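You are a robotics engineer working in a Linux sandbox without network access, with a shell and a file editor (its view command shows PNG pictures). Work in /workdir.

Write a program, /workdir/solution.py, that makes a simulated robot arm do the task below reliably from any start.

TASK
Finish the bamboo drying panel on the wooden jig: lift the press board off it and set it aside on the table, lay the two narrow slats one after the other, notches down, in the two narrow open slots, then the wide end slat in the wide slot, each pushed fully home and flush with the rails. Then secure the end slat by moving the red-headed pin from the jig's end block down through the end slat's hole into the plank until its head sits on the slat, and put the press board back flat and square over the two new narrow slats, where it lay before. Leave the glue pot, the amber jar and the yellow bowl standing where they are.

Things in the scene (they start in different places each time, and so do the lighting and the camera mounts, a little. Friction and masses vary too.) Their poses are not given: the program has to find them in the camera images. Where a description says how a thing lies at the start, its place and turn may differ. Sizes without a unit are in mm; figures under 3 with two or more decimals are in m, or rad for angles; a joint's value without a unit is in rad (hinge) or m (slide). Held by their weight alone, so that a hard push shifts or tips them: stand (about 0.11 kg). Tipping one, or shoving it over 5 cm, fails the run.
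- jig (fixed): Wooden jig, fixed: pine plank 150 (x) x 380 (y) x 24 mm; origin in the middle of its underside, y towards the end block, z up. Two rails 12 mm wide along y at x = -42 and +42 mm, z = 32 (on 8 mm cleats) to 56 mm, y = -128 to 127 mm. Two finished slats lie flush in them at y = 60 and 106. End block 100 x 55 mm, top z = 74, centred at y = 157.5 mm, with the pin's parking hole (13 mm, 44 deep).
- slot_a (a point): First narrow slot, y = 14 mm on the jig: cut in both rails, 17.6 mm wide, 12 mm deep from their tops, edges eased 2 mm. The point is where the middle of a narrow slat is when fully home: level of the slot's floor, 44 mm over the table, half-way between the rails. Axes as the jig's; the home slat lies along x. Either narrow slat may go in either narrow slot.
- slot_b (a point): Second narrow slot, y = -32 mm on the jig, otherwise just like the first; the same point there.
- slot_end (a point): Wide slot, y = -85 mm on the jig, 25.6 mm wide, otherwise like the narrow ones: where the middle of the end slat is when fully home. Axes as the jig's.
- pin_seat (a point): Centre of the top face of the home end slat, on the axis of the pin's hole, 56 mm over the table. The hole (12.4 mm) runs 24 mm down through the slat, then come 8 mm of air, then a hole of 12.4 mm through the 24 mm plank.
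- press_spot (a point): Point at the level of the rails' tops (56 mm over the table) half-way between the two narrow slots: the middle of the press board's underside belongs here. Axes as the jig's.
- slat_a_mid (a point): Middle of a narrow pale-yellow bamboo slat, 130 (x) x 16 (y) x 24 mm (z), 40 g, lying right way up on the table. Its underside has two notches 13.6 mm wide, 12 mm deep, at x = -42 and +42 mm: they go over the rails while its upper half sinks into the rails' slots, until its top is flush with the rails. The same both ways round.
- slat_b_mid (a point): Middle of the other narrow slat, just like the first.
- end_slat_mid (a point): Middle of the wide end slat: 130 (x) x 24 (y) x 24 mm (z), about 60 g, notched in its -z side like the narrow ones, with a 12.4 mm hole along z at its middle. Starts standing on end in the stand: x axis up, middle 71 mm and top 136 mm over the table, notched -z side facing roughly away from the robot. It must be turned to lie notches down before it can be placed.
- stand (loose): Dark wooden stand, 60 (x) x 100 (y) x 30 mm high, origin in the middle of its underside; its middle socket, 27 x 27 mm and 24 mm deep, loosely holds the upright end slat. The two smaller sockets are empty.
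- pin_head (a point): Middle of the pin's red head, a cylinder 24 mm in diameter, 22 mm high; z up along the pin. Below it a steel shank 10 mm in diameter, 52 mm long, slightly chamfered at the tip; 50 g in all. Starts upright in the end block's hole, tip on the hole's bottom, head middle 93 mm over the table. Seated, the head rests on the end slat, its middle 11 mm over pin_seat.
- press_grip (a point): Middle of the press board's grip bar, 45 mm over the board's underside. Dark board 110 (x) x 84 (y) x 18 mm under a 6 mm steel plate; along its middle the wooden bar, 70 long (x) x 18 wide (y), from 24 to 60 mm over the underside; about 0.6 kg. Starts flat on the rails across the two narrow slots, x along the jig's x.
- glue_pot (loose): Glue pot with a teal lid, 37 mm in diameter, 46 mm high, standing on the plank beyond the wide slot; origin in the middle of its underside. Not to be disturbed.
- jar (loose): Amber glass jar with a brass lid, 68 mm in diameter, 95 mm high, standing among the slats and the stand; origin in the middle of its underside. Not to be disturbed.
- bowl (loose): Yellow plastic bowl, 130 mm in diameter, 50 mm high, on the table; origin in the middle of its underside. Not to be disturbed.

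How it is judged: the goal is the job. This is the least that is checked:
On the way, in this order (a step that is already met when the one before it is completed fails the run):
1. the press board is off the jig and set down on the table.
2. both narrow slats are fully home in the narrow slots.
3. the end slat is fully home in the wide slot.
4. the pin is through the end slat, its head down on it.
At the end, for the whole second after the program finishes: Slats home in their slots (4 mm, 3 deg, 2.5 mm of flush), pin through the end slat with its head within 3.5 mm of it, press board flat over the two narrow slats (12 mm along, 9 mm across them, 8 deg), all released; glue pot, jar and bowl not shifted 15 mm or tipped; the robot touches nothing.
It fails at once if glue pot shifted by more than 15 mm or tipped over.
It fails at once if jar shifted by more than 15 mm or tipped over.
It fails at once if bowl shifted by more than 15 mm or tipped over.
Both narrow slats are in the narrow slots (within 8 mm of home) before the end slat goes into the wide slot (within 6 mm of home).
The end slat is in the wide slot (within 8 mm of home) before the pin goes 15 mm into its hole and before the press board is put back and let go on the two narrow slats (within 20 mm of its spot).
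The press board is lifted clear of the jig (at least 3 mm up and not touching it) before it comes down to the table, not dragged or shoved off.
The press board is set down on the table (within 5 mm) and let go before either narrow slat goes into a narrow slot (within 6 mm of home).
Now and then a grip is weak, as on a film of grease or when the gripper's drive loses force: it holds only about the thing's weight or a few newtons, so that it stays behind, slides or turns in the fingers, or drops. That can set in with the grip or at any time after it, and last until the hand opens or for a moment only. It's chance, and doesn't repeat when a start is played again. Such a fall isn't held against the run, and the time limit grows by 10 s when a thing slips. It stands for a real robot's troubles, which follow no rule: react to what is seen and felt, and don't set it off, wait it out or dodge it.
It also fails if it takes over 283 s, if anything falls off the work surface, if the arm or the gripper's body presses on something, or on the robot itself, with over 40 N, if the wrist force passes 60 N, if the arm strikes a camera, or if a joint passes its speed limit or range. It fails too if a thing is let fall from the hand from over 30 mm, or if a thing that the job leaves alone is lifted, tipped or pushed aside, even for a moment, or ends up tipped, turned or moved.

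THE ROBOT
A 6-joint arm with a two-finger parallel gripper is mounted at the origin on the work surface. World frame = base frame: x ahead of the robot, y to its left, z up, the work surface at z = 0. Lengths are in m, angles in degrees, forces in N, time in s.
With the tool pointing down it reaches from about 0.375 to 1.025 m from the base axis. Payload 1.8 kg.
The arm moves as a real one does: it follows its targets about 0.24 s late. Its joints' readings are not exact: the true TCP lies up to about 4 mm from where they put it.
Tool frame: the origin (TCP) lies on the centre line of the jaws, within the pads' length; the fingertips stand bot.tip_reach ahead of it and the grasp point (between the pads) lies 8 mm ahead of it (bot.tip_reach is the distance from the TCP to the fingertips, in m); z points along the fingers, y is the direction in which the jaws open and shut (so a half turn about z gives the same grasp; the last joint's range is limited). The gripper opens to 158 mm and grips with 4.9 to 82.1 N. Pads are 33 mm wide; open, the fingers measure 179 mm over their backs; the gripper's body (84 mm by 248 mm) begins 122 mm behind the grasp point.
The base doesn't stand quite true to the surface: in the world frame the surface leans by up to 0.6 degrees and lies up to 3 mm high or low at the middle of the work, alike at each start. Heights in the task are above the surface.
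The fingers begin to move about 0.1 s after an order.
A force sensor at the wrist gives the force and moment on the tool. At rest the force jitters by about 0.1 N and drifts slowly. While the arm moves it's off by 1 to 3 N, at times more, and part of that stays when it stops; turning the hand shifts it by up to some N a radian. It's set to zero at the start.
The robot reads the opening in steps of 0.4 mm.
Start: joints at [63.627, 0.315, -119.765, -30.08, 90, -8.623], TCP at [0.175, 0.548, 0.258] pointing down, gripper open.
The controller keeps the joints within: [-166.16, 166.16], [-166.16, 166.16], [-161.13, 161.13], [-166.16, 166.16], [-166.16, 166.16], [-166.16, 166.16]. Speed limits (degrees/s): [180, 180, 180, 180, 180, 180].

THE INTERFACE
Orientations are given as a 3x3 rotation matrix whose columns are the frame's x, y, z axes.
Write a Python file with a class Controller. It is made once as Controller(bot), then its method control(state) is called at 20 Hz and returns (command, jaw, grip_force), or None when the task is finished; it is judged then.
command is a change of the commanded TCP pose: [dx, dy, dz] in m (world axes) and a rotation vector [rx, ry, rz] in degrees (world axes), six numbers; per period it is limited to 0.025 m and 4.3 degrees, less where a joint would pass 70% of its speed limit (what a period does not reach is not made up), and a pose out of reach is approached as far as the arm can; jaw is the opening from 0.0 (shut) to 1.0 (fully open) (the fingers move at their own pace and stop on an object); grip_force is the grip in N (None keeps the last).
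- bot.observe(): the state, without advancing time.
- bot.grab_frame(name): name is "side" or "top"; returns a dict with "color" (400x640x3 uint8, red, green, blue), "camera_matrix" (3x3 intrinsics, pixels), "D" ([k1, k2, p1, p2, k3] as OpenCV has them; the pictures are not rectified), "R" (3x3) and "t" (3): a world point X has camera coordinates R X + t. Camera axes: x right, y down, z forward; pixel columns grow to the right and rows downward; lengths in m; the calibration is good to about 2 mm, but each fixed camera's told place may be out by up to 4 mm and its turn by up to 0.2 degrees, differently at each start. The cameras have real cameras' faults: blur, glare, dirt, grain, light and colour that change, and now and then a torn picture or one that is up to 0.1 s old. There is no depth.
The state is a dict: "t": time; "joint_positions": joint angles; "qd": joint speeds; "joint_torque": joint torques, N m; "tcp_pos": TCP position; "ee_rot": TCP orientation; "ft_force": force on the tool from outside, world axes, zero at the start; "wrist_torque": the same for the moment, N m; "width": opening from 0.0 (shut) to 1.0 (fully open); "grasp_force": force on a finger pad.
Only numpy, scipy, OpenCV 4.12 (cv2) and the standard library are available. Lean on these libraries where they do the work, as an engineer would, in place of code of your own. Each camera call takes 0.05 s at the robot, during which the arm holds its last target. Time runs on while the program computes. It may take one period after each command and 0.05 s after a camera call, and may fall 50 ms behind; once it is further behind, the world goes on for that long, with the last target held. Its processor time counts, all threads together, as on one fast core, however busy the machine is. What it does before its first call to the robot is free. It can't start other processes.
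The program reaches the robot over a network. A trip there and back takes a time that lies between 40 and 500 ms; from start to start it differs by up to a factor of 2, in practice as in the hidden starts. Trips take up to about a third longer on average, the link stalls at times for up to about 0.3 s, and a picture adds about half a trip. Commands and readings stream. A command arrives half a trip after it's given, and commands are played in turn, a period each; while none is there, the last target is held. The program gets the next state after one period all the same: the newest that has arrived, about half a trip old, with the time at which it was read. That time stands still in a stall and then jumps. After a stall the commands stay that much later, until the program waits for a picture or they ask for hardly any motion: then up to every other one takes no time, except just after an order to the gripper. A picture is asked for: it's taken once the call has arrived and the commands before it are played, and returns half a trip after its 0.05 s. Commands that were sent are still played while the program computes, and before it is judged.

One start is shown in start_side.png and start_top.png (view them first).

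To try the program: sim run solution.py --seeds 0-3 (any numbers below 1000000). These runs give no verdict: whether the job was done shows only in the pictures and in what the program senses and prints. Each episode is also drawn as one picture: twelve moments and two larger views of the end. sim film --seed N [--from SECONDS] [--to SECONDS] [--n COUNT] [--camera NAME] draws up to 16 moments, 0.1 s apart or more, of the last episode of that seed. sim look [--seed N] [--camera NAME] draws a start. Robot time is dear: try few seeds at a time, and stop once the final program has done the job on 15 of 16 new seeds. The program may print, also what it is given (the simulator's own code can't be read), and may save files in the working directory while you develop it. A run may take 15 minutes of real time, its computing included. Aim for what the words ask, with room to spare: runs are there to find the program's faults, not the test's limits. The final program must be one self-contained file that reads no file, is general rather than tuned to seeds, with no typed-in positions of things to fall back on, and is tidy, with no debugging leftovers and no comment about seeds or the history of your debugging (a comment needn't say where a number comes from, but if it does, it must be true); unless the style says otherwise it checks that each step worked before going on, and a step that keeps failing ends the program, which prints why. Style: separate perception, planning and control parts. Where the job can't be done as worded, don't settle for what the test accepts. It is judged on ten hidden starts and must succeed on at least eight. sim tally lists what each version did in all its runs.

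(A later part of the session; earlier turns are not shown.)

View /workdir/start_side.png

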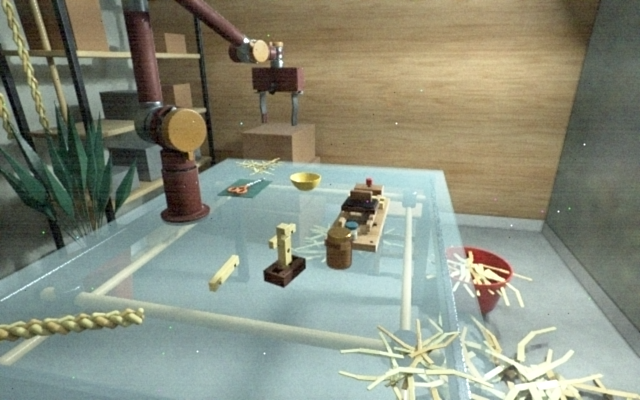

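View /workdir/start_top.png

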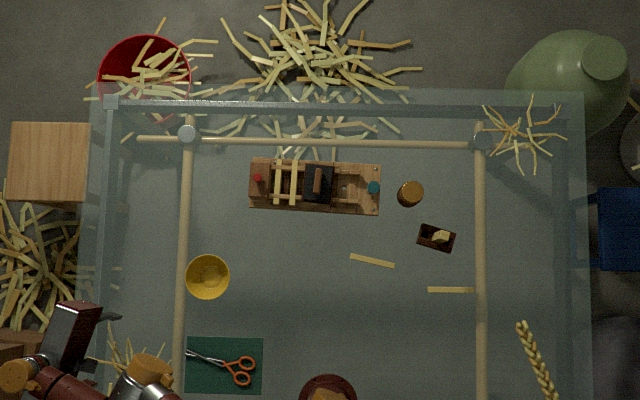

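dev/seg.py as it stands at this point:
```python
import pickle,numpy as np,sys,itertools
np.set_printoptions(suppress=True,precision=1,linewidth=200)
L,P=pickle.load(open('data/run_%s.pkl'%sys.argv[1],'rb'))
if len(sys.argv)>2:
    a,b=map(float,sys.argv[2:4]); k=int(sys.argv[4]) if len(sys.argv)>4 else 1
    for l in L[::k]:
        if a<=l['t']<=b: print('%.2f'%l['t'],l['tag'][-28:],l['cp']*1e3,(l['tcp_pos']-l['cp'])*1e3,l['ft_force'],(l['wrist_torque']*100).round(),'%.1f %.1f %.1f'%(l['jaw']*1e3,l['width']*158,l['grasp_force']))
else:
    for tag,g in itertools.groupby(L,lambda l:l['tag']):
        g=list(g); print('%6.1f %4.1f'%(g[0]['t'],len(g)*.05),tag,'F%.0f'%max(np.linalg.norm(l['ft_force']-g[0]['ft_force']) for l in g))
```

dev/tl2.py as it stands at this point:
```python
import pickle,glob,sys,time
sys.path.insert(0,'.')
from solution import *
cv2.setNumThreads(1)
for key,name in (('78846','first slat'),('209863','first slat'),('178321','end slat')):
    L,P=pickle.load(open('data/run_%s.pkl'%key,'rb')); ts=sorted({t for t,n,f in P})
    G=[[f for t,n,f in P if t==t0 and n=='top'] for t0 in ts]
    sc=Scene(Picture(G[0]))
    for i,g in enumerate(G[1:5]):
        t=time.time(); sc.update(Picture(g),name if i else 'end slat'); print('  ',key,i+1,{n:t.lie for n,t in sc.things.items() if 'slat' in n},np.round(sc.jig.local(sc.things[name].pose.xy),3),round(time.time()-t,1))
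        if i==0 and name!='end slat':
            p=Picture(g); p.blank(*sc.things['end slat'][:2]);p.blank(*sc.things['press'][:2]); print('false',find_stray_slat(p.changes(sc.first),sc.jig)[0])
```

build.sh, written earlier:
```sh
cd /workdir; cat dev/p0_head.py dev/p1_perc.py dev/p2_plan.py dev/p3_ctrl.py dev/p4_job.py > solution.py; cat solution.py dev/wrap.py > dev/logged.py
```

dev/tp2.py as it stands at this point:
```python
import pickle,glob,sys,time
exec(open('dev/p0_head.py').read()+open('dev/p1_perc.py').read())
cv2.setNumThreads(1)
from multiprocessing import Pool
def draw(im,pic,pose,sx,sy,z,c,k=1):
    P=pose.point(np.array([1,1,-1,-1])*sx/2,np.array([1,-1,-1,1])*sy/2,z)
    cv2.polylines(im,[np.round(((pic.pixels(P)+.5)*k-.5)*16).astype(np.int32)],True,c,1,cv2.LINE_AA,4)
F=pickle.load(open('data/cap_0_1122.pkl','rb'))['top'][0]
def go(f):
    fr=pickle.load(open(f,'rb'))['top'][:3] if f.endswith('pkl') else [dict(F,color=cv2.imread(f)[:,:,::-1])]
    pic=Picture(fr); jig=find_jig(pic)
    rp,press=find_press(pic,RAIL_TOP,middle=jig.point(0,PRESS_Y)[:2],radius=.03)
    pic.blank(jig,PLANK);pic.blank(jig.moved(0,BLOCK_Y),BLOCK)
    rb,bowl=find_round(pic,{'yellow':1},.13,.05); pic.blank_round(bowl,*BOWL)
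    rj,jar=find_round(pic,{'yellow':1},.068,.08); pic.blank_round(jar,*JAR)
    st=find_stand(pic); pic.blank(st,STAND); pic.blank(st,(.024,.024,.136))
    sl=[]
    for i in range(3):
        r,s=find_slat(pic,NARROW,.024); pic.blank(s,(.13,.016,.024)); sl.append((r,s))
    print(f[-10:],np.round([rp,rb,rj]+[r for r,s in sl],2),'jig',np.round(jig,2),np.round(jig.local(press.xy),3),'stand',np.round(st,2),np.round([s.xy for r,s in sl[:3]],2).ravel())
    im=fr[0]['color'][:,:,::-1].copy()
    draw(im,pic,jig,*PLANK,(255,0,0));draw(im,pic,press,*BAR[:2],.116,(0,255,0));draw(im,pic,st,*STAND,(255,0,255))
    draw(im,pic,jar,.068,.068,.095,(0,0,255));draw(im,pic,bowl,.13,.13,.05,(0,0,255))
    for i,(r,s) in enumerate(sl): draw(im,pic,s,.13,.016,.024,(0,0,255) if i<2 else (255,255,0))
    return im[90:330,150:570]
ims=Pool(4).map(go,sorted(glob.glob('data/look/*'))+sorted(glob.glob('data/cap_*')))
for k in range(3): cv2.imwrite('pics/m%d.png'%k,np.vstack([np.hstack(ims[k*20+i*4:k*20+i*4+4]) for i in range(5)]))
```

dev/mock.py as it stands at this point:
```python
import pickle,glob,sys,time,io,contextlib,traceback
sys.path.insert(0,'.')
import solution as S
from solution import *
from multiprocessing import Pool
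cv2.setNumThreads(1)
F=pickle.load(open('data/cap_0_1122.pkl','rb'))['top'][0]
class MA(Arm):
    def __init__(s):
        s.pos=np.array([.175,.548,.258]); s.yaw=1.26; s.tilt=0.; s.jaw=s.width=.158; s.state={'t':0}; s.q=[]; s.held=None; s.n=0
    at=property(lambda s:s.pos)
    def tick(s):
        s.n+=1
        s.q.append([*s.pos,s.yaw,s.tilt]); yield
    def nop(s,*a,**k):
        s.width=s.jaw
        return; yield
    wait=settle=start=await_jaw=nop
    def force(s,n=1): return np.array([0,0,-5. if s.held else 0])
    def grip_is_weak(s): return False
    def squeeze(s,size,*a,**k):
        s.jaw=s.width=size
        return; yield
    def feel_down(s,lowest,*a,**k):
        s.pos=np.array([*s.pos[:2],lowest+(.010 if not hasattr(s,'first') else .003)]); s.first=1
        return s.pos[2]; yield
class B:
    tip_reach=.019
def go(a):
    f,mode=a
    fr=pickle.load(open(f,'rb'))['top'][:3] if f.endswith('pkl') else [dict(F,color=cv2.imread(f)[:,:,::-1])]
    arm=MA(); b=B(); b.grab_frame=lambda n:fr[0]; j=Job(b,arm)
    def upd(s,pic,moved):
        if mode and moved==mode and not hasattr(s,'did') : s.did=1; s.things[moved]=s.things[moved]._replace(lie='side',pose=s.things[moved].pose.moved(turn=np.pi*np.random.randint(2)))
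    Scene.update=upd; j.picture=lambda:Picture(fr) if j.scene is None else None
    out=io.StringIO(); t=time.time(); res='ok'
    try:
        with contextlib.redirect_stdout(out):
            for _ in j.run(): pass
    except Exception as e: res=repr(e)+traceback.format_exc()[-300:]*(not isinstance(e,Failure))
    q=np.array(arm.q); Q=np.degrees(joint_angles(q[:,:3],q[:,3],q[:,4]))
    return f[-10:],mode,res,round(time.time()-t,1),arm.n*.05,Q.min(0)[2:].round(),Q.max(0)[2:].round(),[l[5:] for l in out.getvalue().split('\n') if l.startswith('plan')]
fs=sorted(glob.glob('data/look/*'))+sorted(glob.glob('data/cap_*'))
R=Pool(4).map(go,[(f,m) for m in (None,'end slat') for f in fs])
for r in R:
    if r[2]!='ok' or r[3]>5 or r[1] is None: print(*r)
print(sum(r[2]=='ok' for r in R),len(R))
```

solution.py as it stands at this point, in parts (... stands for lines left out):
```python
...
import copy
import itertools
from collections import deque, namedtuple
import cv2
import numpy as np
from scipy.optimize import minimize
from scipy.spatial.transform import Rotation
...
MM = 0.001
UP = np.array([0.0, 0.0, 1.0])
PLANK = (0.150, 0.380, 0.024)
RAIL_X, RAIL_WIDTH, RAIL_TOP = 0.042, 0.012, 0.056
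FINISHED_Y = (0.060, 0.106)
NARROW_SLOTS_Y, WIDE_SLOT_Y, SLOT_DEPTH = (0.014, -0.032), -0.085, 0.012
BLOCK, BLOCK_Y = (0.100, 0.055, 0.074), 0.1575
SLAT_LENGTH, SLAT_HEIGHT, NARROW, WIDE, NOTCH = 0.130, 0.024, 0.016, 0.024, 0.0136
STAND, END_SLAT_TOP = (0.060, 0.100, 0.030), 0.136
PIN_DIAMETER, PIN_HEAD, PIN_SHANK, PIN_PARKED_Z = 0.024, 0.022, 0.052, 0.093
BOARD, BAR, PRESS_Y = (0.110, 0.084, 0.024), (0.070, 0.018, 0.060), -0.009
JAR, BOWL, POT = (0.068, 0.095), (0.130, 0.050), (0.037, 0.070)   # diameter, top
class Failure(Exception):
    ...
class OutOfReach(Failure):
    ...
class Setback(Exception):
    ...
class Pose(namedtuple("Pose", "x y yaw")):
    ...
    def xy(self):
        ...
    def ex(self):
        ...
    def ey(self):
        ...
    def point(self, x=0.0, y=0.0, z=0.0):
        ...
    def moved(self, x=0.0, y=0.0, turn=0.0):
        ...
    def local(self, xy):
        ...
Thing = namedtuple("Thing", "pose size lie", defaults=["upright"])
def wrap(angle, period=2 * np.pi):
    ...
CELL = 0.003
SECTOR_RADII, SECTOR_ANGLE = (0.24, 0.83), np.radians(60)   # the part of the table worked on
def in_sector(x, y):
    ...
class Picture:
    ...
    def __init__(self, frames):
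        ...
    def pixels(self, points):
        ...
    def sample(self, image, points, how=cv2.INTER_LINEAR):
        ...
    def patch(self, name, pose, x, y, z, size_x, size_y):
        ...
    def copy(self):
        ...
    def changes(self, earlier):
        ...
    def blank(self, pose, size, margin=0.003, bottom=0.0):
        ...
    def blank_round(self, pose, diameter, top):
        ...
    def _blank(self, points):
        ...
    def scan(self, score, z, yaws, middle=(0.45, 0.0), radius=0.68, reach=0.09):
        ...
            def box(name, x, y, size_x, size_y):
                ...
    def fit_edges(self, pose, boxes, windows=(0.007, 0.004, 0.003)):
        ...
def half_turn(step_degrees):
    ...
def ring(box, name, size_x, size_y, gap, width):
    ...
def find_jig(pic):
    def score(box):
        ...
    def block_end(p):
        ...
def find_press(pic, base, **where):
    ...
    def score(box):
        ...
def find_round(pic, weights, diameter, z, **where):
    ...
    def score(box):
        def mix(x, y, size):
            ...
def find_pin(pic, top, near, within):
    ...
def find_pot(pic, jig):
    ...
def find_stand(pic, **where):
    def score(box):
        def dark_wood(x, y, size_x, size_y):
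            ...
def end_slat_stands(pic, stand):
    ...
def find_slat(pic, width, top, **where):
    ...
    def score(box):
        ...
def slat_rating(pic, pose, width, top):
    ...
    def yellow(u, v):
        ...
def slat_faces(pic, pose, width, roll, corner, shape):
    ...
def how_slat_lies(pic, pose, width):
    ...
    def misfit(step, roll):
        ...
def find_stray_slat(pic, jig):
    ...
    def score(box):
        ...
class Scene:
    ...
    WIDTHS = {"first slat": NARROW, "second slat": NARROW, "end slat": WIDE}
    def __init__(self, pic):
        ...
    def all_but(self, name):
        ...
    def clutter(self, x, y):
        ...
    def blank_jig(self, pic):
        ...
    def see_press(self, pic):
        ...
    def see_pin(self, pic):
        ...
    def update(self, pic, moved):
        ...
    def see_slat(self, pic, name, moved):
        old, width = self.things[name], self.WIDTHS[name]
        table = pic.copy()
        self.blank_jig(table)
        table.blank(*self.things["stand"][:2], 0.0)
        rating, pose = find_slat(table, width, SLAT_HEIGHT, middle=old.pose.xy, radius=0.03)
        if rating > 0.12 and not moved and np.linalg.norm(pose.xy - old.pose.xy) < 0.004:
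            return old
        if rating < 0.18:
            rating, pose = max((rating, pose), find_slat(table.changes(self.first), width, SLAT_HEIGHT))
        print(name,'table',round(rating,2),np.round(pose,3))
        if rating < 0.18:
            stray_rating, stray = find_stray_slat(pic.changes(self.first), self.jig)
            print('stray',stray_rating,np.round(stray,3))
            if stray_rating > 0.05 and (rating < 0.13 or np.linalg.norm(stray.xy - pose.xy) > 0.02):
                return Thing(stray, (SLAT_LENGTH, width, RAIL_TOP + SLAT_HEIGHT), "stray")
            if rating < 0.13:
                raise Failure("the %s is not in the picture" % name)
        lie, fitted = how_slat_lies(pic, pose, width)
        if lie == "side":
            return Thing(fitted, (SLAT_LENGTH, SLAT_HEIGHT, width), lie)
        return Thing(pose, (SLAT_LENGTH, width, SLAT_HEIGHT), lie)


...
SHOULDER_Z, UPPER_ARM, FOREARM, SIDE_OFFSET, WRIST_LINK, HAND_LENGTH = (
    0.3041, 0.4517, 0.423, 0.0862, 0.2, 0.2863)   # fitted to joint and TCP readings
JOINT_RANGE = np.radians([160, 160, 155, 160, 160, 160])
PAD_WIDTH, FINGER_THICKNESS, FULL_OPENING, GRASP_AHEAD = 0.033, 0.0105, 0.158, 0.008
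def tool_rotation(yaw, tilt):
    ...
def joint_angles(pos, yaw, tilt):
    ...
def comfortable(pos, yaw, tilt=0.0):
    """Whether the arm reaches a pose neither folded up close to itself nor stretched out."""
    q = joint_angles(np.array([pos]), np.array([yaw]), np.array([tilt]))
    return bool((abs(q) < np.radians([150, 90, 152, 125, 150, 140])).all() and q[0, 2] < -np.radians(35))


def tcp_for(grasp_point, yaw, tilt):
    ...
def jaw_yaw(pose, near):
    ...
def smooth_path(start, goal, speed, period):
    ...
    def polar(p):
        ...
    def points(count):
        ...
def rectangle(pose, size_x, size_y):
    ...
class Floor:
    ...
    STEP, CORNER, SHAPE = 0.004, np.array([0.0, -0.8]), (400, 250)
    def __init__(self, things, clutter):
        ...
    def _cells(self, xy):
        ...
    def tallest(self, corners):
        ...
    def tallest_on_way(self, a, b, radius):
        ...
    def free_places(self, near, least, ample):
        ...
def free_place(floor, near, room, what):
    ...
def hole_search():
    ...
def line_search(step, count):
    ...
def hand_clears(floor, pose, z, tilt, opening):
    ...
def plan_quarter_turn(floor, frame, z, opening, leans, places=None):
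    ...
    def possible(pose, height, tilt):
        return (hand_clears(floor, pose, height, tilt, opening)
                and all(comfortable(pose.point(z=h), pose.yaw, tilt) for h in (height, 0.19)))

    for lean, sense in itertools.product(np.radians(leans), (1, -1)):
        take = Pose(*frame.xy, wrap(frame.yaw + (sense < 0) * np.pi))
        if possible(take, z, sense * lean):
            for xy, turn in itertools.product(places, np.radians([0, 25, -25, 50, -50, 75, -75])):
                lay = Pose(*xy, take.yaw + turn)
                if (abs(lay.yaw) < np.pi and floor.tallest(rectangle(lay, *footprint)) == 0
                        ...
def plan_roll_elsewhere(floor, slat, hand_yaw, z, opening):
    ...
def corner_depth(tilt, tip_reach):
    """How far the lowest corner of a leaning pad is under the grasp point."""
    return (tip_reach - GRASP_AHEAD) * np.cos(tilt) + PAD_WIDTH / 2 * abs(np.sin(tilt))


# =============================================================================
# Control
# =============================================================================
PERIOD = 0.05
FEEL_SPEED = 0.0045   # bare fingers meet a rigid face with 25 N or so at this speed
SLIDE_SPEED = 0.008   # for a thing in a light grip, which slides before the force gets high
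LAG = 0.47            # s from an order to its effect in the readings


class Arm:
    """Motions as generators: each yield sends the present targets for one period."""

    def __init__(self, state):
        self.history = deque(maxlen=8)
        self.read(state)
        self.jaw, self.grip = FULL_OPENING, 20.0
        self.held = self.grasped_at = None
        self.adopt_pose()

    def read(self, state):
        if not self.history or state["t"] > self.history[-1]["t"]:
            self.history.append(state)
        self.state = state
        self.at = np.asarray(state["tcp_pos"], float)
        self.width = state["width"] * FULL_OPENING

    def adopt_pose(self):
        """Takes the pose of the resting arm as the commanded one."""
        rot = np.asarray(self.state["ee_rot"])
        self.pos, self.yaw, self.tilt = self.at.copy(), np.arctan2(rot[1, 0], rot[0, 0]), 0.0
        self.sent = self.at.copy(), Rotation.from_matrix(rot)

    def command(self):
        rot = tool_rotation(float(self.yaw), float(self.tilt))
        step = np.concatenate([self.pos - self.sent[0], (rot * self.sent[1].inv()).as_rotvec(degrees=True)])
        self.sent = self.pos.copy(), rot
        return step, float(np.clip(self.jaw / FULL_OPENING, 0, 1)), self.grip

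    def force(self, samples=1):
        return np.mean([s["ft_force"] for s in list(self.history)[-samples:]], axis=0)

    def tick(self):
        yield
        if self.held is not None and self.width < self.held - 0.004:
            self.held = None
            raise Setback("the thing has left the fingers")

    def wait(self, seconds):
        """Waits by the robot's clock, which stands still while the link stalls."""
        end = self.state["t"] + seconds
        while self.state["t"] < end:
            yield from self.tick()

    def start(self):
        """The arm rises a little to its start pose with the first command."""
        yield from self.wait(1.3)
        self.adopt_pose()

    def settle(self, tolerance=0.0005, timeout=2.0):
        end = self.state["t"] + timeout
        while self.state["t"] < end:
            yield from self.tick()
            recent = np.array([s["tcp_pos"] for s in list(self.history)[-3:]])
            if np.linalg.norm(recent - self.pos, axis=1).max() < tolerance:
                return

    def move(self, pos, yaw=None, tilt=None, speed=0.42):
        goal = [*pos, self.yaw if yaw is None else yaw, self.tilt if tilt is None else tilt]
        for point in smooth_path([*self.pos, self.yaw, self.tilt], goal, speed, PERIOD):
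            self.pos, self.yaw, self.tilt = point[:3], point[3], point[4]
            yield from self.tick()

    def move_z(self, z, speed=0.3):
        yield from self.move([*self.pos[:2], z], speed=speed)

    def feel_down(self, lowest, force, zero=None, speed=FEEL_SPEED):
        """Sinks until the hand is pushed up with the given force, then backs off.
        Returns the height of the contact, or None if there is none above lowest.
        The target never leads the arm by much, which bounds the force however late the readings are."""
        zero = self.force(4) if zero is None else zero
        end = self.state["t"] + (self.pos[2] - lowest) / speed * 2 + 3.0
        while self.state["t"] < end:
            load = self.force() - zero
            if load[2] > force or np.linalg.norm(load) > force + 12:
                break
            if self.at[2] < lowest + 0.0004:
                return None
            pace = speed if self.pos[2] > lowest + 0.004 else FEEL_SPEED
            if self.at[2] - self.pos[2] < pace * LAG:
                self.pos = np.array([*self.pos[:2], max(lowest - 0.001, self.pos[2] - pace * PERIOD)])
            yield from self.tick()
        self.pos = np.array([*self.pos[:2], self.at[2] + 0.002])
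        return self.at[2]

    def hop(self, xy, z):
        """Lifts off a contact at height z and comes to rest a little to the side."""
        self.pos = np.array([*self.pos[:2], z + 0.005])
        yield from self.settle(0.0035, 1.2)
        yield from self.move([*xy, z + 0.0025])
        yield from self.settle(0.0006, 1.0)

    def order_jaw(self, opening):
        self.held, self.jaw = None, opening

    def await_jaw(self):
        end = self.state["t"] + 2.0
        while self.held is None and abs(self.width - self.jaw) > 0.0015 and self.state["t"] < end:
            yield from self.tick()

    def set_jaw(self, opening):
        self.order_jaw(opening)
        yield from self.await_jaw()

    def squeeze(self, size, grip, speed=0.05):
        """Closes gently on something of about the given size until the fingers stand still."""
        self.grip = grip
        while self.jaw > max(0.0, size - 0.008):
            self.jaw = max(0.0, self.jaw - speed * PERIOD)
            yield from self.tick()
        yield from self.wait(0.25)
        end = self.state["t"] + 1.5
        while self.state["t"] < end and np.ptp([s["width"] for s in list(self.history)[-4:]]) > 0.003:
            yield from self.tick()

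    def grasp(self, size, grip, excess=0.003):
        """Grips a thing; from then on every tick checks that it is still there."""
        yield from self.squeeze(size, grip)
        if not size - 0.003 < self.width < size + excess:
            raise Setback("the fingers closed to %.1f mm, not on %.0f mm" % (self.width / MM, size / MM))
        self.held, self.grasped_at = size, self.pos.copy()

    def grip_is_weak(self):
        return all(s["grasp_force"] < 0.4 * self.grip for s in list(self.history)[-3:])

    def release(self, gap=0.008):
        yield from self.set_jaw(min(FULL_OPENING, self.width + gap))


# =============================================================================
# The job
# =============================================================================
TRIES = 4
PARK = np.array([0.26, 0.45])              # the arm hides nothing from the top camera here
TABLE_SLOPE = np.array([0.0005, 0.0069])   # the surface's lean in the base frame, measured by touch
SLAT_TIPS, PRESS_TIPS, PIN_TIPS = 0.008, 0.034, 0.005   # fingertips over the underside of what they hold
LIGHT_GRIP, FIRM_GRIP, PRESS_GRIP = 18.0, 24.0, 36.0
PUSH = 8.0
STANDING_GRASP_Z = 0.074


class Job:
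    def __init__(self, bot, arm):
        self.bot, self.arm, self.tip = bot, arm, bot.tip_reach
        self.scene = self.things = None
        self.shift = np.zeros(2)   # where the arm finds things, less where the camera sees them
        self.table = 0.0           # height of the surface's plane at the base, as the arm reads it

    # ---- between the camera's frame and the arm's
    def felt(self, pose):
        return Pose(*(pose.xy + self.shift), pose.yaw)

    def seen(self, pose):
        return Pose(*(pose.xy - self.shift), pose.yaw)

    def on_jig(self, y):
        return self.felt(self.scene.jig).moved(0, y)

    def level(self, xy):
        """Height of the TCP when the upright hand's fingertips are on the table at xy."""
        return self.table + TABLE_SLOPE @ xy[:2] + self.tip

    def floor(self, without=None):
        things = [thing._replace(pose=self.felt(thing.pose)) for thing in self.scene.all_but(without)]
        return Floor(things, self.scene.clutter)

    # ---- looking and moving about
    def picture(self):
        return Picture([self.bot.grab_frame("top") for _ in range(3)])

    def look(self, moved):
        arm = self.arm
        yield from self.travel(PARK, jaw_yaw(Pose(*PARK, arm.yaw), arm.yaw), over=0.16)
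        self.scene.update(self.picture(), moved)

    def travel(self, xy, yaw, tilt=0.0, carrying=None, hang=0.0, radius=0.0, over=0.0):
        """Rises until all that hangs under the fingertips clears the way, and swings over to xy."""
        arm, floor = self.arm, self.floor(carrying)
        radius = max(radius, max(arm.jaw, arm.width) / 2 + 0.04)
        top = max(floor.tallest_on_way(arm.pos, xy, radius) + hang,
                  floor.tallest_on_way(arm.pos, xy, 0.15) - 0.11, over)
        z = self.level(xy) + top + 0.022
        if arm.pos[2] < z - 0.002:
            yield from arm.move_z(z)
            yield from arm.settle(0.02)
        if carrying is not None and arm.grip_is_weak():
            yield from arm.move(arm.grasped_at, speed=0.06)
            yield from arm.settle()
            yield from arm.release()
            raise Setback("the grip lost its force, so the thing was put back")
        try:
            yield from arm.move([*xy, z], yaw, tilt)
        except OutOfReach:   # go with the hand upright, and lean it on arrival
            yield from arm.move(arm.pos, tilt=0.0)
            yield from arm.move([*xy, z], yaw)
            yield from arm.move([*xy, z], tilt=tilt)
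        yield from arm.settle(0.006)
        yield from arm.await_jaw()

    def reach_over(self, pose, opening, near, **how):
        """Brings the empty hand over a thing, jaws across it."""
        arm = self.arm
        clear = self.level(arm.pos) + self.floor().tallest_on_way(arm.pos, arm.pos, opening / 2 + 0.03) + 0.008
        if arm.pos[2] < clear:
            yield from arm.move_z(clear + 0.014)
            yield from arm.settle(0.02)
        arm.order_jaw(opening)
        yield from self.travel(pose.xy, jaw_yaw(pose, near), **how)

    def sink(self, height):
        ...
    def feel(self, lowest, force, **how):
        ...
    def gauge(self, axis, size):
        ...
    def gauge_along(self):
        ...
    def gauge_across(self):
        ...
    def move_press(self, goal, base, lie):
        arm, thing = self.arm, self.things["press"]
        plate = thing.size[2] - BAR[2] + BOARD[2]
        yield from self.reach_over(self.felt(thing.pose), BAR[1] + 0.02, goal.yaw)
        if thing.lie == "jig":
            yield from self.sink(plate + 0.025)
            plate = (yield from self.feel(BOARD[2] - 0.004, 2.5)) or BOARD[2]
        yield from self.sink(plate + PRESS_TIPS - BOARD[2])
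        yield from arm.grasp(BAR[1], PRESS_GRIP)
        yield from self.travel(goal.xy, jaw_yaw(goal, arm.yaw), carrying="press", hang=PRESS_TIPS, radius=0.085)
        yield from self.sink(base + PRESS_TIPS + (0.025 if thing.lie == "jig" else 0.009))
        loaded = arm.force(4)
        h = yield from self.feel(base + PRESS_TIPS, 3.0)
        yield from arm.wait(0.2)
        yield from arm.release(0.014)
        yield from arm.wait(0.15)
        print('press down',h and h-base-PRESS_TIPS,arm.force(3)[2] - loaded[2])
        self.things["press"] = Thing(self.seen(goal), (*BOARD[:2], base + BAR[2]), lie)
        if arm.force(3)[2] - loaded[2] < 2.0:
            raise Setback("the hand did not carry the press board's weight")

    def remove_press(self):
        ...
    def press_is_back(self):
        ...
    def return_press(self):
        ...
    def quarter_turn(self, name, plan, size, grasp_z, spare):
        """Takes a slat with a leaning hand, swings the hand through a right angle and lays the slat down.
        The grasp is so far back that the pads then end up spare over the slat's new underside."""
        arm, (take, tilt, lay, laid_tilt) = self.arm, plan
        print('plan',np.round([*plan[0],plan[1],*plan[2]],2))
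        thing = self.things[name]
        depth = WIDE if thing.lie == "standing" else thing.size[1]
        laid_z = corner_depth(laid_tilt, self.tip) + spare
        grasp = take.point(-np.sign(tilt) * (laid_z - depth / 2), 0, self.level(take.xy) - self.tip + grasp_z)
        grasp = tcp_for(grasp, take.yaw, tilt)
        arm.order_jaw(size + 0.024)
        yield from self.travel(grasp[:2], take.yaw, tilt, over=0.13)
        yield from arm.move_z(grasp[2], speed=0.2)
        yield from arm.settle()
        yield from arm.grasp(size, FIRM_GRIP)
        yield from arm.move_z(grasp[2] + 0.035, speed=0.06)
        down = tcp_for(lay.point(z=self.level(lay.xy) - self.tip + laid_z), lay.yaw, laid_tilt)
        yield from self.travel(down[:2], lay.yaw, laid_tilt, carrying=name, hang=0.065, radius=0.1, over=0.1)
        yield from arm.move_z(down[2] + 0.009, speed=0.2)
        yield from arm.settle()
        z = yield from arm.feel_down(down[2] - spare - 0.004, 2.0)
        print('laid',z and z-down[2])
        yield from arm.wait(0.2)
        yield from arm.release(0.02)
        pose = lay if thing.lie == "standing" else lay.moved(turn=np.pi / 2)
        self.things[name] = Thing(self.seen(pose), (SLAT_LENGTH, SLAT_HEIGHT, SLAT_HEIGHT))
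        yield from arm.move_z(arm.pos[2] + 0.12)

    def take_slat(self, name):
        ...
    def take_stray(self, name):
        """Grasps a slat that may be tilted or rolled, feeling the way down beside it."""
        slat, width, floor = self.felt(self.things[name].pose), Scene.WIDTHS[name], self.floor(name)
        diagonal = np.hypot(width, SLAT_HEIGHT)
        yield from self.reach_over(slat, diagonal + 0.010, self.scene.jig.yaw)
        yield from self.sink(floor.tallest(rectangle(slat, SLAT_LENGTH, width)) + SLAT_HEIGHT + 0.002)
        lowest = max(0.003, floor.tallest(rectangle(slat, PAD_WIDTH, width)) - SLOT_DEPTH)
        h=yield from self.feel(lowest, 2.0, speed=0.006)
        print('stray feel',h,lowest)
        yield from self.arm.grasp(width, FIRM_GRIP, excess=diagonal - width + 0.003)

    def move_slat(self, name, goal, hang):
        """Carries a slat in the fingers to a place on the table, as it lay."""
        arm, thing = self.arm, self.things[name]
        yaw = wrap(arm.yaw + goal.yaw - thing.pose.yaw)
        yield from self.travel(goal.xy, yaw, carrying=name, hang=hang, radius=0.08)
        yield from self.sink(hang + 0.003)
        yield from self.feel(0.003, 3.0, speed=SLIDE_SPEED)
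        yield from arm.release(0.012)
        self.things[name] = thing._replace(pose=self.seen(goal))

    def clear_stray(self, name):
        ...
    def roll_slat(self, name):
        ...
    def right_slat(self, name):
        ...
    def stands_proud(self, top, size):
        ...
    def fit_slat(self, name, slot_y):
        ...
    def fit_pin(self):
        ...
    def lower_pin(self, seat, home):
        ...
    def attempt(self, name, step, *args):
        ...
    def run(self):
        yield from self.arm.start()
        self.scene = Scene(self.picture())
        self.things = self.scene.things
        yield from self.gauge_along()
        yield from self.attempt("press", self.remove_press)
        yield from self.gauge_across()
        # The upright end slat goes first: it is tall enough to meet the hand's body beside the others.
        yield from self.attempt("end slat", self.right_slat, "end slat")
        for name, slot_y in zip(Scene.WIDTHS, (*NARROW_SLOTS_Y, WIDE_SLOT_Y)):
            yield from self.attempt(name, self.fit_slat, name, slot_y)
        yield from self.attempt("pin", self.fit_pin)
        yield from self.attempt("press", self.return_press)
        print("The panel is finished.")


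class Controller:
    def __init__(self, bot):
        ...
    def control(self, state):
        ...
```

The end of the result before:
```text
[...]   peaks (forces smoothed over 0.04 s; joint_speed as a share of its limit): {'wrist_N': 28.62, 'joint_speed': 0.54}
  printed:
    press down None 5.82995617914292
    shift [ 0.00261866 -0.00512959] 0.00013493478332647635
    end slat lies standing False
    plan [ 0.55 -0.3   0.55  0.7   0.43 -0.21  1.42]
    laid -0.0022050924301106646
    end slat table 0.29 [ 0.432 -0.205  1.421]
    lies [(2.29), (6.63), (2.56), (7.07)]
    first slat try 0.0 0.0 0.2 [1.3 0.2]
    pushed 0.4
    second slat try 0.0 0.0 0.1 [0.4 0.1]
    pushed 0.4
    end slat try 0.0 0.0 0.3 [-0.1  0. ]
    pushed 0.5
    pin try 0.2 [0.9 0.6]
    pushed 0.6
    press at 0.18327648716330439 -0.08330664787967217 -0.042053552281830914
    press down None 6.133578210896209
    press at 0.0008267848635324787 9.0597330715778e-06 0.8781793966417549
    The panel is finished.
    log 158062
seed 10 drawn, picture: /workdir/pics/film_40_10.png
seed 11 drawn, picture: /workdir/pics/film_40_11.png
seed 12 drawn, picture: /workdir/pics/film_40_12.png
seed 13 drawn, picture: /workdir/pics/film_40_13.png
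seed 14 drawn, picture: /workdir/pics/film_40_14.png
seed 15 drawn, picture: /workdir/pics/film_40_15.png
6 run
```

```bash
cd /workdir; python3 dev/seg.py 147411 | awk '$2>1.9' | head -30; python3 - <<'E'
import re
s=open('dev/p4_job.py').read()
a=s.index("        if arm.pos[2] < z - 0.002:"); b=s.index("        try:\n            yield from arm.move([*xy, z], yaw, tilt)")
s=s[:a]+'''        if arm.pos[2] < z - 0.002:
            yield from self.lift(z)
'''+s[b:]
s=s.replace('''    def travel(''','''    def lift(self, z, speed=0.3):
        """Rises straight up. A thing held with too little force is put back where it was taken."""
        arm = self.arm
        yield from arm.move_z(z, speed)
        yield from arm.settle(0.015)
        if arm.held is not None and arm.grip_is_weak():
            yield from arm.move(arm.grasped_at, speed=0.06)
            yield from arm.settle()
            yield from arm.release()
            raise Setback("the grip lost its force")

    def travel(''')
s=s.replace('''            yield from arm.move_z(clear + 0.014)
            yield from arm.settle(0.02)
''','''            yield from self.lift(clear + 0.014)
''')
s=s.replace('''        yield from arm.move_z(grasp[2] + 0.035, speed=0.06)
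''','''        yield from self.lift(grasp[2] + 0.022, speed=0.06)
        if thing.lie == "standing":   # so high that a slat sliding in the fingers can't drag the stand
            yield from self.lift(grasp[2] + 0.11, speed=0.2)
''').replace("hang=0.065, radius=0.1, over=0.1","hang=0.075, radius=0.1, over=0.1")
s=s.replace("yaw = wrap(arm.yaw + goal.yaw - thing.pose.yaw)","yaw = arm.yaw + goal.yaw - thing.pose.yaw")
s=s.replace("def picture(self):","def picture(self, frames=3):").replace("for _ in range(3)])","for _ in range(frames)])").replace("Scene(self.picture())","Scene(self.picture(5))")
s=s.replace("h = yield from self.feel(base","yield from self.feel(base").replace("h=yield from","yield from").replace("z = yield from arm.feel_down(down","yield from arm.feel_down(down")
open('dev/p4_job_dbg.py','w').write(s)
s=re.sub(r"(?m)^ *print\((?!\").*\n","",s)
open('dev/p4_job.py','w').write(s)
s=open('dev/p1_perc.py').read()
s=re.sub(r"(?m)^ *print\(.*\n","",s)
a=s.index("        if rating > 0.12 and not moved"); b=s.index("        lie, fitted = how_slat_lies")
s=s[:a]+'''        strayed = np.linalg.norm(pose.xy - old.pose.xy)
        if rating > 0.12 and strayed < 0.004 and not moved:
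            return old
        if rating < 0.12 or (rating < 0.18 and strayed > 0.02):
            rating, pose = max((rating, pose), find_slat(table.changes(self.first), width, SLAT_HEIGHT))
            if rating < 0.18:
                stray_rating, stray = find_stray_slat(pic.changes(self.first), self.jig)
                if stray_rating > 0.045 and (rating < 0.13 or np.linalg.norm(stray.xy - pose.xy) > 0.02):
                    return Thing(stray, (SLAT_LENGTH, width, RAIL_TOP + SLAT_HEIGHT), "stray")
            if rating < 0.13:
                raise Failure("the %s is not in the picture" % name)
'''+s[b:]
open('dev/p1_perc.py','w').write(s)
s=open('dev/p2_plan.py').read()
s=s.replace("    return bool((abs(q) < np.radians([150, 90, 152, 125, 150, 140])).all() and q[0, 2] < -np.radians(35))","    return bool((abs(q) < np.radians([150, 90, 152, 125, 150, 140])).all() and q[0, 2] < -np.radians(35)\n                and abs(yaw - np.arctan2(pos[1], pos[0])) < np.pi)")
s=s.replace("if (abs(lay.yaw) < np.pi and floor.tallest","if (floor.tallest")
open('dev/p2_plan.py','w').write(s)
E
sh dev/build.sh; sed -i 's/j.picture=lambda:/j.picture=lambda n=3:/' dev/mock.py; python3 dev/mock.py | grep -v 'None ok'| cut -c1-200; python3 dev/tl2.py | head -30; cat solution.py | sed -n '/^# The job/,$p'
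```

```text
   1.3  2.0 gauge_along/reach_over/travel/move F7
   8.5  2.5 gauge_along/feel/feel_down F1
  26.7  2.7 attempt/remove_press/move_press/feel/feel_down F1
  41.1  3.2 attempt/right_slat/quarter_turn/travel/move F11
  54.1  3.0 attempt/right_slat/quarter_turn/feel_down F2
  59.5  3.9 attempt/right_slat/look/travel/move F6
  63.7  3.4 attempt/fit_slat/take_slat/reach_over/travel/move F4
  76.4  4.7 attempt/fit_slat/feel/feel_down F8
  84.0  2.4 attempt/fit_slat/stands_proud/feel/feel_down F8
  87.4  2.1 attempt/fit_slat/take_slat/reach_over/travel/move F6
  93.8  2.1 attempt/fit_slat/travel/move F6
  97.8  4.5 attempt/fit_slat/feel/feel_down F9
 105.0  2.1 attempt/fit_slat/stands_proud/feel/feel_down F6
 108.2  2.0 attempt/fit_slat/take_slat/reach_over/travel/move F5
 118.2  4.6 attempt/fit_slat/feel/feel_down F8
 125.7  2.1 attempt/fit_slat/stands_proud/feel/feel_down F7
 138.7  8.5 attempt/fit_pin/lower_pin/feel/feel_down F6
 150.0  2.2 attempt/fit_pin/stands_proud/feel/feel_down F8
 162.1  2.6 attempt/return_press/move_press/feel/feel_down F1
120 120
   78846 1 {'end slat': 'upright', 'first slat': 'upright', 'second slat': 'upright'} [-0.008 -0.291] 1.1
false 0.08374296128749847
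# The job
# =============================================================================
TRIES = 4
PARK = np.array([0.26, 0.45])              # the arm hides nothing from the top camera here
TABLE_SLOPE = np.array([0.0005, 0.0069])   # the surface's lean in the base frame, measured by touch
SLAT_TIPS, PRESS_TIPS, PIN_TIPS = 0.008, 0.034, 0.005   # fingertips over the underside of what they hold
LIGHT_GRIP, FIRM_GRIP, PRESS_GRIP = 18.0, 24.0, 36.0
PUSH = 8.0
STANDING_GRASP_Z = 0.074


class Job:
    def __init__(self, bot, arm):
        self.bot, self.arm, self.tip = bot, arm, bot.tip_reach
        self.scene = self.things = None
        self.shift = np.zeros(2)   # where the arm finds things, less where the camera sees them
        self.table = 0.0           # height of the surface's plane at the base, as the arm reads it

    # ---- between the camera's frame and the arm's
    def felt(self, pose):
        return Pose(*(pose.xy + self.shift), pose.yaw)

    def seen(self, pose):
        return Pose(*(pose.xy - self.shift), pose.yaw)

    def on_jig(self, y):
        return self.felt(self.scene.jig).moved(0, y)

    def level(self, xy):
        """Height of the TCP when the upright hand's fingertips are on the table at xy."""
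        return self.table + TABLE_SLOPE @ xy[:2] + self.tip

    def floor(self, without=None):
        things = [thing._replace(pose=self.felt(thing.pose)) for thing in self.scene.all_but(without)]
        return Floor(things, self.scene.clutter)

    # ---- looking and moving about
    def picture(self, frames=3):
        return Picture([self.bot.grab_frame("top") for _ in range(frames)])

    def look(self, moved):
        arm = self.arm
        yield from self.travel(PARK, jaw_yaw(Pose(*PARK, arm.yaw), arm.yaw), over=0.16)
        self.scene.update(self.picture(), moved)

    def lift(self, z, speed=0.3):
        """Rises straight up. A thing held with too little force is put back where it was taken."""
        arm = self.arm
        yield from arm.move_z(z, speed)
        yield from arm.settle(0.015)
        if arm.held is not None and arm.grip_is_weak():
            yield from arm.move(arm.grasped_at, speed=0.06)
            yield from arm.settle()
            yield from arm.release()
            raise Setback("the grip lost its force")

    def travel(self, xy, yaw, tilt=0.0, carrying=None, hang=0.0, radius=0.0, over=0.0):
        """Rises until all that hangs under the fingertips clears the way, and swings over to xy."""
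        arm, floor = self.arm, self.floor(carrying)
        radius = max(radius, max(arm.jaw, arm.width) / 2 + 0.04)
        top = max(floor.tallest_on_way(arm.pos, xy, radius) + hang,
                  floor.tallest_on_way(arm.pos, xy, 0.15) - 0.11, over)
        z = self.level(xy) + top + 0.022
        if arm.pos[2] < z - 0.002:
            yield from self.lift(z)
        try:
            yield from arm.move([*xy, z], yaw, tilt)
        except OutOfReach:   # go with the hand upright, and lean it on arrival
            yield from arm.move(arm.pos, tilt=0.0)
            yield from arm.move([*xy, z], yaw)
            yield from arm.move([*xy, z], tilt=tilt)
        yield from arm.settle(0.006)
        yield from arm.await_jaw()

    def reach_over(self, pose, opening, near, **how):
        """Brings the empty hand over a thing, jaws across it."""
        arm = self.arm
        clear = self.level(arm.pos) + self.floor().tallest_on_way(arm.pos, arm.pos, opening / 2 + 0.03) + 0.008
        if arm.pos[2] < clear:
            yield from self.lift(clear + 0.014)
        arm.order_jaw(opening)
        yield from self.travel(pose.xy, jaw_yaw(pose, near), **how)

    def sink(self, height):
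        """Brings the fingertips to a height over the table, with nothing in the way, and rests."""
        yield from self.arm.move_z(self.level(self.arm.pos) + height, speed=0.2)
        yield from self.arm.settle()

    def feel(self, lowest, force, **how):
        """Arm.feel_down in terms of the fingertips' height over the table."""
        level = self.level(self.arm.pos)
        z = yield from self.arm.feel_down(level + lowest, force, **how)
        return None if z is None else z - level

    # ---- finding the jig by touch
    def gauge(self, axis, size):
        """Centres the jaws on a fixed part between them, and adds what that took to the camera's error."""
        arm, start = self.arm, self.arm.pos.copy()
        for speed in (0.04, 0.02, 0.02, 0.02):
            zero = arm.force(4)
            yield from arm.squeeze(size, 5.0, speed)
            if arm.width < size - 0.002:
                raise Failure("the fingers missed the jig while gauging it")
            side = np.sign((arm.force(3) - zero) @ axis)
            error = (arm.at - arm.pos) @ axis + side * max(0.0, arm.width - size - 0.0008) / 2
            centred = abs(error) < 0.0015
            arm.order_jaw(size + (0.012 if centred else 0.005))
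            yield from arm.move(arm.pos + axis * error)
            yield from arm.await_jaw()
            if centred:
                self.shift += (arm.pos - start)[:2]
                return
            yield from arm.settle()
        raise Failure("gauging the jig gave no steady result")

    def gauge_along(self):
        """Straddles the end block: the slat beside it gives the table's level, its sides the jig's y."""
        opening = BLOCK[1] + 0.038
        for _ in range(2):
            block = self.on_jig(BLOCK_Y)
            yield from self.reach_over(block, opening, 0.0)
            yield from self.sink(RAIL_TOP + 0.009)
            height = yield from self.feel(RAIL_TOP - 0.010, 2.5)
            if height is not None:
                self.table += height - RAIL_TOP
            yield from self.sink(RAIL_TOP + 0.007)
            yield from self.gauge(block.ey, BLOCK[1])
            if height is not None:
                return
        raise Failure("the fingers did not find the top of the finished slat")

    def gauge_across(self):
        """Straddles the rails between the slots: their outer sides give the jig's x."""
        rails, size = self.on_jig((NARROW_SLOTS_Y[1] + WIDE_SLOT_Y) / 2 + 0.012), 2 * RAIL_X + RAIL_WIDTH
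        yield from self.reach_over(rails.moved(turn=np.pi / 2), size + 0.04, self.arm.yaw)
        yield from self.sink(RAIL_TOP - 0.014)
        yield from self.gauge(rails.ex, size)

    # ---- the press board
    def move_press(self, goal, base, lie):
        arm, thing = self.arm, self.things["press"]
        plate = thing.size[2] - BAR[2] + BOARD[2]
        yield from self.reach_over(self.felt(thing.pose), BAR[1] + 0.02, goal.yaw)
        if thing.lie == "jig":
            yield from self.sink(plate + 0.025)
            plate = (yield from self.feel(BOARD[2] - 0.004, 2.5)) or BOARD[2]
        yield from self.sink(plate + PRESS_TIPS - BOARD[2])
        yield from arm.grasp(BAR[1], PRESS_GRIP)
        yield from self.travel(goal.xy, jaw_yaw(goal, arm.yaw), carrying="press", hang=PRESS_TIPS, radius=0.085)
        yield from self.sink(base + PRESS_TIPS + (0.025 if thing.lie == "jig" else 0.009))
        loaded = arm.force(4)
        yield from self.feel(base + PRESS_TIPS, 3.0)
        yield from arm.wait(0.2)
        yield from arm.release(0.014)
        yield from arm.wait(0.15)
        self.things["press"] = Thing(self.seen(goal), (*BOARD[:2], base + BAR[2]), lie)
        if arm.force(3)[2] - loaded[2] < 2.0:
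            raise Setback("the hand did not carry the press board's weight")

    def remove_press(self):
        press = self.felt(self.things["press"].pose)
        if self.things["press"].lie != "table":
            place = free_place(self.floor("press"), press.xy, np.hypot(*BOARD[:2]) / 2, "press board")
            yield from self.move_press(Pose(*place, press.yaw), 0.0, "table")

    def press_is_back(self):
        press, spot = self.things["press"], self.scene.jig.moved(0, PRESS_Y)
        x, y = spot.local(press.pose.xy)
        return (press.lie == "rails" and abs(x) < 0.007 and abs(y) < 0.005
                and abs(wrap(press.pose.yaw - spot.yaw, np.pi)) < np.radians(4))

    def return_press(self):
        if not self.press_is_back():
            yield from self.move_press(self.on_jig(PRESS_Y), RAIL_TOP, "rails")
            yield from self.look("pin")
            if not self.press_is_back():
                raise Setback("the press board does not lie square over the narrow slats")

    # ---- getting a slat to lie on the table, notches down
    def quarter_turn(self, name, plan, size, grasp_z, spare):
        """Takes a slat with a leaning hand, swings the hand through a right angle and lays the slat down.
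        The grasp is so far back that the pads then end up spare over the slat's new underside."""
        arm, (take, tilt, lay, laid_tilt) = self.arm, plan
        thing = self.things[name]
        depth = WIDE if thing.lie == "standing" else thing.size[1]
        laid_z = corner_depth(laid_tilt, self.tip) + spare
        grasp = take.point(-np.sign(tilt) * (laid_z - depth / 2), 0, self.level(take.xy) - self.tip + grasp_z)
        grasp = tcp_for(grasp, take.yaw, tilt)
        arm.order_jaw(size + 0.024)
        yield from self.travel(grasp[:2], take.yaw, tilt, over=0.13)
        yield from arm.move_z(grasp[2], speed=0.2)
        yield from arm.settle()
        yield from arm.grasp(size, FIRM_GRIP)
        yield from self.lift(grasp[2] + 0.022, speed=0.06)
        if thing.lie == "standing":   # so high that a slat sliding in the fingers can't drag the stand
            yield from self.lift(grasp[2] + 0.11, speed=0.2)
        down = tcp_for(lay.point(z=self.level(lay.xy) - self.tip + laid_z), lay.yaw, laid_tilt)
        yield from self.travel(down[:2], lay.yaw, laid_tilt, carrying=name, hang=0.075, radius=0.1, over=0.1)
        yield from arm.move_z(down[2] + 0.009, speed=0.2)
        yield from arm.settle()
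        yield from arm.feel_down(down[2] - spare - 0.004, 2.0)
        yield from arm.wait(0.2)
        yield from arm.release(0.02)
        pose = lay if thing.lie == "standing" else lay.moved(turn=np.pi / 2)
        self.things[name] = Thing(self.seen(pose), (SLAT_LENGTH, SLAT_HEIGHT, SLAT_HEIGHT))
        yield from arm.move_z(arm.pos[2] + 0.12)

    def take_slat(self, name):
        """Grasps a slat that lies flat on the table, across its middle."""
        slat, (_, width, top), _ = self.things[name]
        yield from self.reach_over(self.felt(slat), width + 0.016, self.scene.jig.yaw)
        yield from self.sink(SLAT_TIPS if top > NARROW else SLAT_TIPS / 2)
        yield from self.arm.grasp(width, LIGHT_GRIP)

    def take_stray(self, name):
        """Grasps a slat that may be tilted or rolled, feeling the way down beside it."""
        slat, width, floor = self.felt(self.things[name].pose), Scene.WIDTHS[name], self.floor(name)
        diagonal = np.hypot(width, SLAT_HEIGHT)
        yield from self.reach_over(slat, diagonal + 0.010, self.scene.jig.yaw)
        yield from self.sink(floor.tallest(rectangle(slat, SLAT_LENGTH, width)) + SLAT_HEIGHT + 0.002)
        lowest = max(0.003, floor.tallest(rectangle(slat, PAD_WIDTH, width)) - SLOT_DEPTH)
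        yield from self.feel(lowest, 2.0, speed=0.006)
        yield from self.arm.grasp(width, FIRM_GRIP, excess=diagonal - width + 0.003)

    def move_slat(self, name, goal, hang):
        """Carries a slat in the fingers to a place on the table, as it lay."""
        arm, thing = self.arm, self.things[name]
        yaw = arm.yaw + goal.yaw - thing.pose.yaw
        yield from self.travel(goal.xy, yaw, carrying=name, hang=hang, radius=0.08)
        yield from self.sink(hang + 0.003)
        yield from self.feel(0.003, 3.0, speed=SLIDE_SPEED)
        yield from arm.release(0.012)
        self.things[name] = thing._replace(pose=self.seen(goal))

    def clear_stray(self, name):
        slat = self.felt(self.things[name].pose)
        place = free_place(self.floor(name), slat.xy, SLAT_LENGTH / 2, name)
        yield from self.take_stray(name)
        turn = jaw_yaw(Pose(*place, self.arm.yaw), self.arm.yaw) - self.arm.yaw
        yield from self.move_slat(name, Pose(*place, slat.yaw + turn), 0.03)

    def roll_slat(self, name):
        """Takes a slat by its ends and rolls it onto its +y side, moving it into the open first if need be."""
        slat, floor = self.felt(self.things[name].pose), self.floor(name)
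        grasp_z, opening = corner_depth(np.pi / 4, self.tip) + 0.003, SLAT_LENGTH + 0.024
        plan = plan_quarter_turn(floor, slat.moved(turn=np.pi / 2), grasp_z, opening, (45,))
        if plan is None:
            hand = jaw_yaw(slat, self.scene.jig.yaw)
            goal, plan = plan_roll_elsewhere(floor, slat, hand, grasp_z, opening)
            yield from self.take_slat(name)
            yield from self.move_slat(name, goal, SLAT_TIPS)
            yield from self.arm.move_z(self.arm.pos[2] + 0.12)
        yield from self.quarter_turn(name, plan, SLAT_LENGTH, grasp_z, 0.0)

    def right_slat(self, name):
        for _ in range(TRIES):
            thing, floor = self.things[name], self.floor(name)
            slat = self.felt(thing.pose)
            propped = thing.lie != "standing" and floor.tallest(rectangle(slat, SLAT_LENGTH - 0.006, 0.008)) > 0
            if thing.lie == "stray" or propped:
                yield from self.clear_stray(name)
            elif thing.lie == "upright":
                return
            elif thing.lie == "standing":
                plan = plan_quarter_turn(floor, slat, STANDING_GRASP_Z, WIDE + 0.024, (40, 35, 30, 25, 20, 15))
                if plan is None:
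                    raise Failure("there is no room to turn the end slat over")
                yield from self.quarter_turn(name, plan, WIDE, STANDING_GRASP_Z, 0.007)
            else:
                yield from self.roll_slat(name)
            yield from self.look(name)
        raise Failure("the %s will not lie notches down" % name)

    # ---- fitting the slats and the pin
    def stands_proud(self, top, size):
        """Lets go of a thing and shuts the fingers just over where its top belongs.
        If they meet nothing there, they push it home and check its height."""
        arm = self.arm
        yield from arm.wait(0.2)
        yield from arm.release()
        yield from self.sink(top + 0.004)
        arm.order_jaw(size + 0.002)
        yield from arm.squeeze(0.0, 6.0, speed=0.08)
        if arm.width > 0.004:
            return True
        height = yield from self.feel(top - 0.005, PUSH)
        yield from arm.move_z(self.level(arm.pos) + top + 0.008)
        if height is None or height > top + 0.0015:
            raise Setback("what was fitted is not at the height it should be")
        return False

    def fit_slat(self, name, slot_y):
        arm, slot, width = self.arm, self.on_jig(slot_y), Scene.WIDTHS[name]
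        yield from self.right_slat(name)
        yield from self.take_slat(name)
        yield from self.travel(slot.xy, jaw_yaw(slot, arm.yaw), carrying=name, hang=SLAT_TIPS, radius=0.08)
        home = RAIL_TOP - SLAT_HEIGHT + SLAT_TIPS
        yield from self.sink(home + SLAT_HEIGHT + 0.003)
        zero, x, y = arm.force(4), 0.0, 0.0
        along, across = line_search(0.0014, 4), line_search(0.003, 2)
        for _ in range(TRIES):
            while True:
                height = yield from self.feel(home - 0.003, PUSH, zero=zero, speed=SLIDE_SPEED)
                if height is None or height < home + 0.005:
                    break
                on_rails = height > home + 1.6 * SLOT_DEPTH
                if not (across if on_rails else along):
                    raise Setback("the %s does not go into its slot" % name)
                x, y = (x, across.pop(0)) if on_rails else (along.pop(0), y)
                yield from arm.hop(slot.moved(x, y).xy, self.level(slot.xy) + height)
            if not (yield from self.stands_proud(RAIL_TOP, width)):
                self.things[name] = Thing(self.seen(slot), (SLAT_LENGTH, width, RAIL_TOP), "home")
                return
            print("The %s stands proud: taking hold of it again." % name)
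            yield from arm.release()
            yield from self.sink(home + SLOT_DEPTH)
            yield from arm.grasp(width, LIGHT_GRIP)
            yield from arm.hop(arm.pos[:2], arm.pos[2])
        raise Setback("the %s does not stay in the fingers while it is pushed home" % name)

    def fit_pin(self):
        arm, seat, pin = self.arm, self.on_jig(WIDE_SLOT_Y), self.things["pin"]
        home, hang = RAIL_TOP + PIN_TIPS, PIN_SHANK + PIN_TIPS
        place = self.felt(pin.pose)
        yield from self.reach_over(place.moved(turn=np.pi / 2), PIN_DIAMETER + 0.016, arm.yaw, over=0.1)
        if pin.lie == "parked":
            yield from self.sink(PIN_PARKED_Z - PIN_HEAD / 2 + PIN_TIPS)
            yield from arm.grasp(PIN_DIAMETER, LIGHT_GRIP)
            yield from arm.move_z(self.level(place.xy) + BLOCK[2] + hang + 0.01, speed=0.08)
            yield from self.travel(seat.xy, arm.yaw, carrying="pin", hang=hang)
            yield from self.sink(home + PIN_SHANK + 0.004)
            yield from self.lower_pin(seat, home)
        for _ in range(TRIES):
            if not (yield from self.stands_proud(RAIL_TOP + PIN_HEAD, PIN_DIAMETER)):
                self.things["pin"] = Thing(self.seen(seat), (PIN_DIAMETER, PIN_DIAMETER, RAIL_TOP + PIN_HEAD), "home")
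                return
            print("The pin stands proud: taking hold of it again.")
            yield from arm.release(PIN_DIAMETER)
            yield from self.sink(home + SLAT_HEIGHT - 0.004)
            yield from arm.grasp(PIN_DIAMETER, LIGHT_GRIP)
            yield from self.lower_pin(seat, home)
        raise Setback("the pin does not go down")

    def lower_pin(self, seat, home):
        arm = self.arm
        zero = arm.force(4)
        for offset in hole_search():
            height = yield from self.feel(home - 0.003, 6.0, zero=zero, speed=SLIDE_SPEED)
            if height is None or height < home + 0.018:
                return
            yield from arm.hop(seat.moved(*offset).xy, self.level(seat.xy) + height)
        raise Failure("the pin does not find its hole")

    # ---- the whole job
    def attempt(self, name, step, *args):
        """Runs a step; after a setback lets go safely, looks where the thing is and tries again."""
        arm = self.arm
        for _ in range(TRIES):
            try:
                yield from step(*args)
                return
            except Setback as setback:
                reason = setback
            print("Setback with the %s at %.0f s: %s." % (name, arm.state["t"], reason))
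            arm.held = None
            yield from arm.wait(0.5)
            if arm.width > arm.jaw + 0.003:   # something is still between the fingers
                yield from arm.settle()
                yield from self.feel(0.0, 3.0, speed=SLIDE_SPEED)
            yield from arm.release()
            yield from self.look(name)
        raise Failure("the %s failed %d times, last because %s" % (name, TRIES, reason))

    def run(self):
        yield from self.arm.start()
        self.scene = Scene(self.picture(5))
        self.things = self.scene.things
        yield from self.gauge_along()
        yield from self.attempt("press", self.remove_press)
        yield from self.gauge_across()
        # The upright end slat goes first: it is tall enough to meet the hand's body beside the others.
        yield from self.attempt("end slat", self.right_slat, "end slat")
        for name, slot_y in zip(Scene.WIDTHS, (*NARROW_SLOTS_Y, WIDE_SLOT_Y)):
            yield from self.attempt(name, self.fit_slat, name, slot_y)
        yield from self.attempt("pin", self.fit_pin)
        yield from self.attempt("press", self.return_press)
        print("The panel is finished.")


class Controller:
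    def __init__(self, bot):
        self.arm = Arm(bot.observe())
        self.steps = Job(bot, self.arm).run()

    def control(self, state):
        self.arm.read(state)
        try:
            next(self.steps)
        except StopIteration:
            return None
        except Failure as reason:
            print("Stopped: %s." % reason)
            return None
        return self.arm.command()
Traceback (most recent call last):
  File "/workdir/dev/tl2.py", line 10, in <module>
    t=time.time(); sc.update(Picture(g),name if i else 'end slat'); print('  ',key,i+1,{n:t.lie for n,t in sc.things.items() if 'slat' in n},np.round(sc.jig.local(sc.things[name].pose.xy),3),round(time.time()-t,1))
                   ~~~~~~~~~^^^^^^^^^^^^^^^^^^^^^^^^^^^^^^^^^^^^^^
  File "/workdir/solution.py", line 519, in update
    things[name] = self.see_slat(pic, name, name == moved)
                   ~~~~~~~~~~~~~^^^^^^^^^^^^^^^^^^^^^^^^^^
  File "/workdir/solution.py", line 538, in see_slat
    raise Failure("the %s is not in the picture" % name)
solution.Failure: the first slat is not in the picture
```

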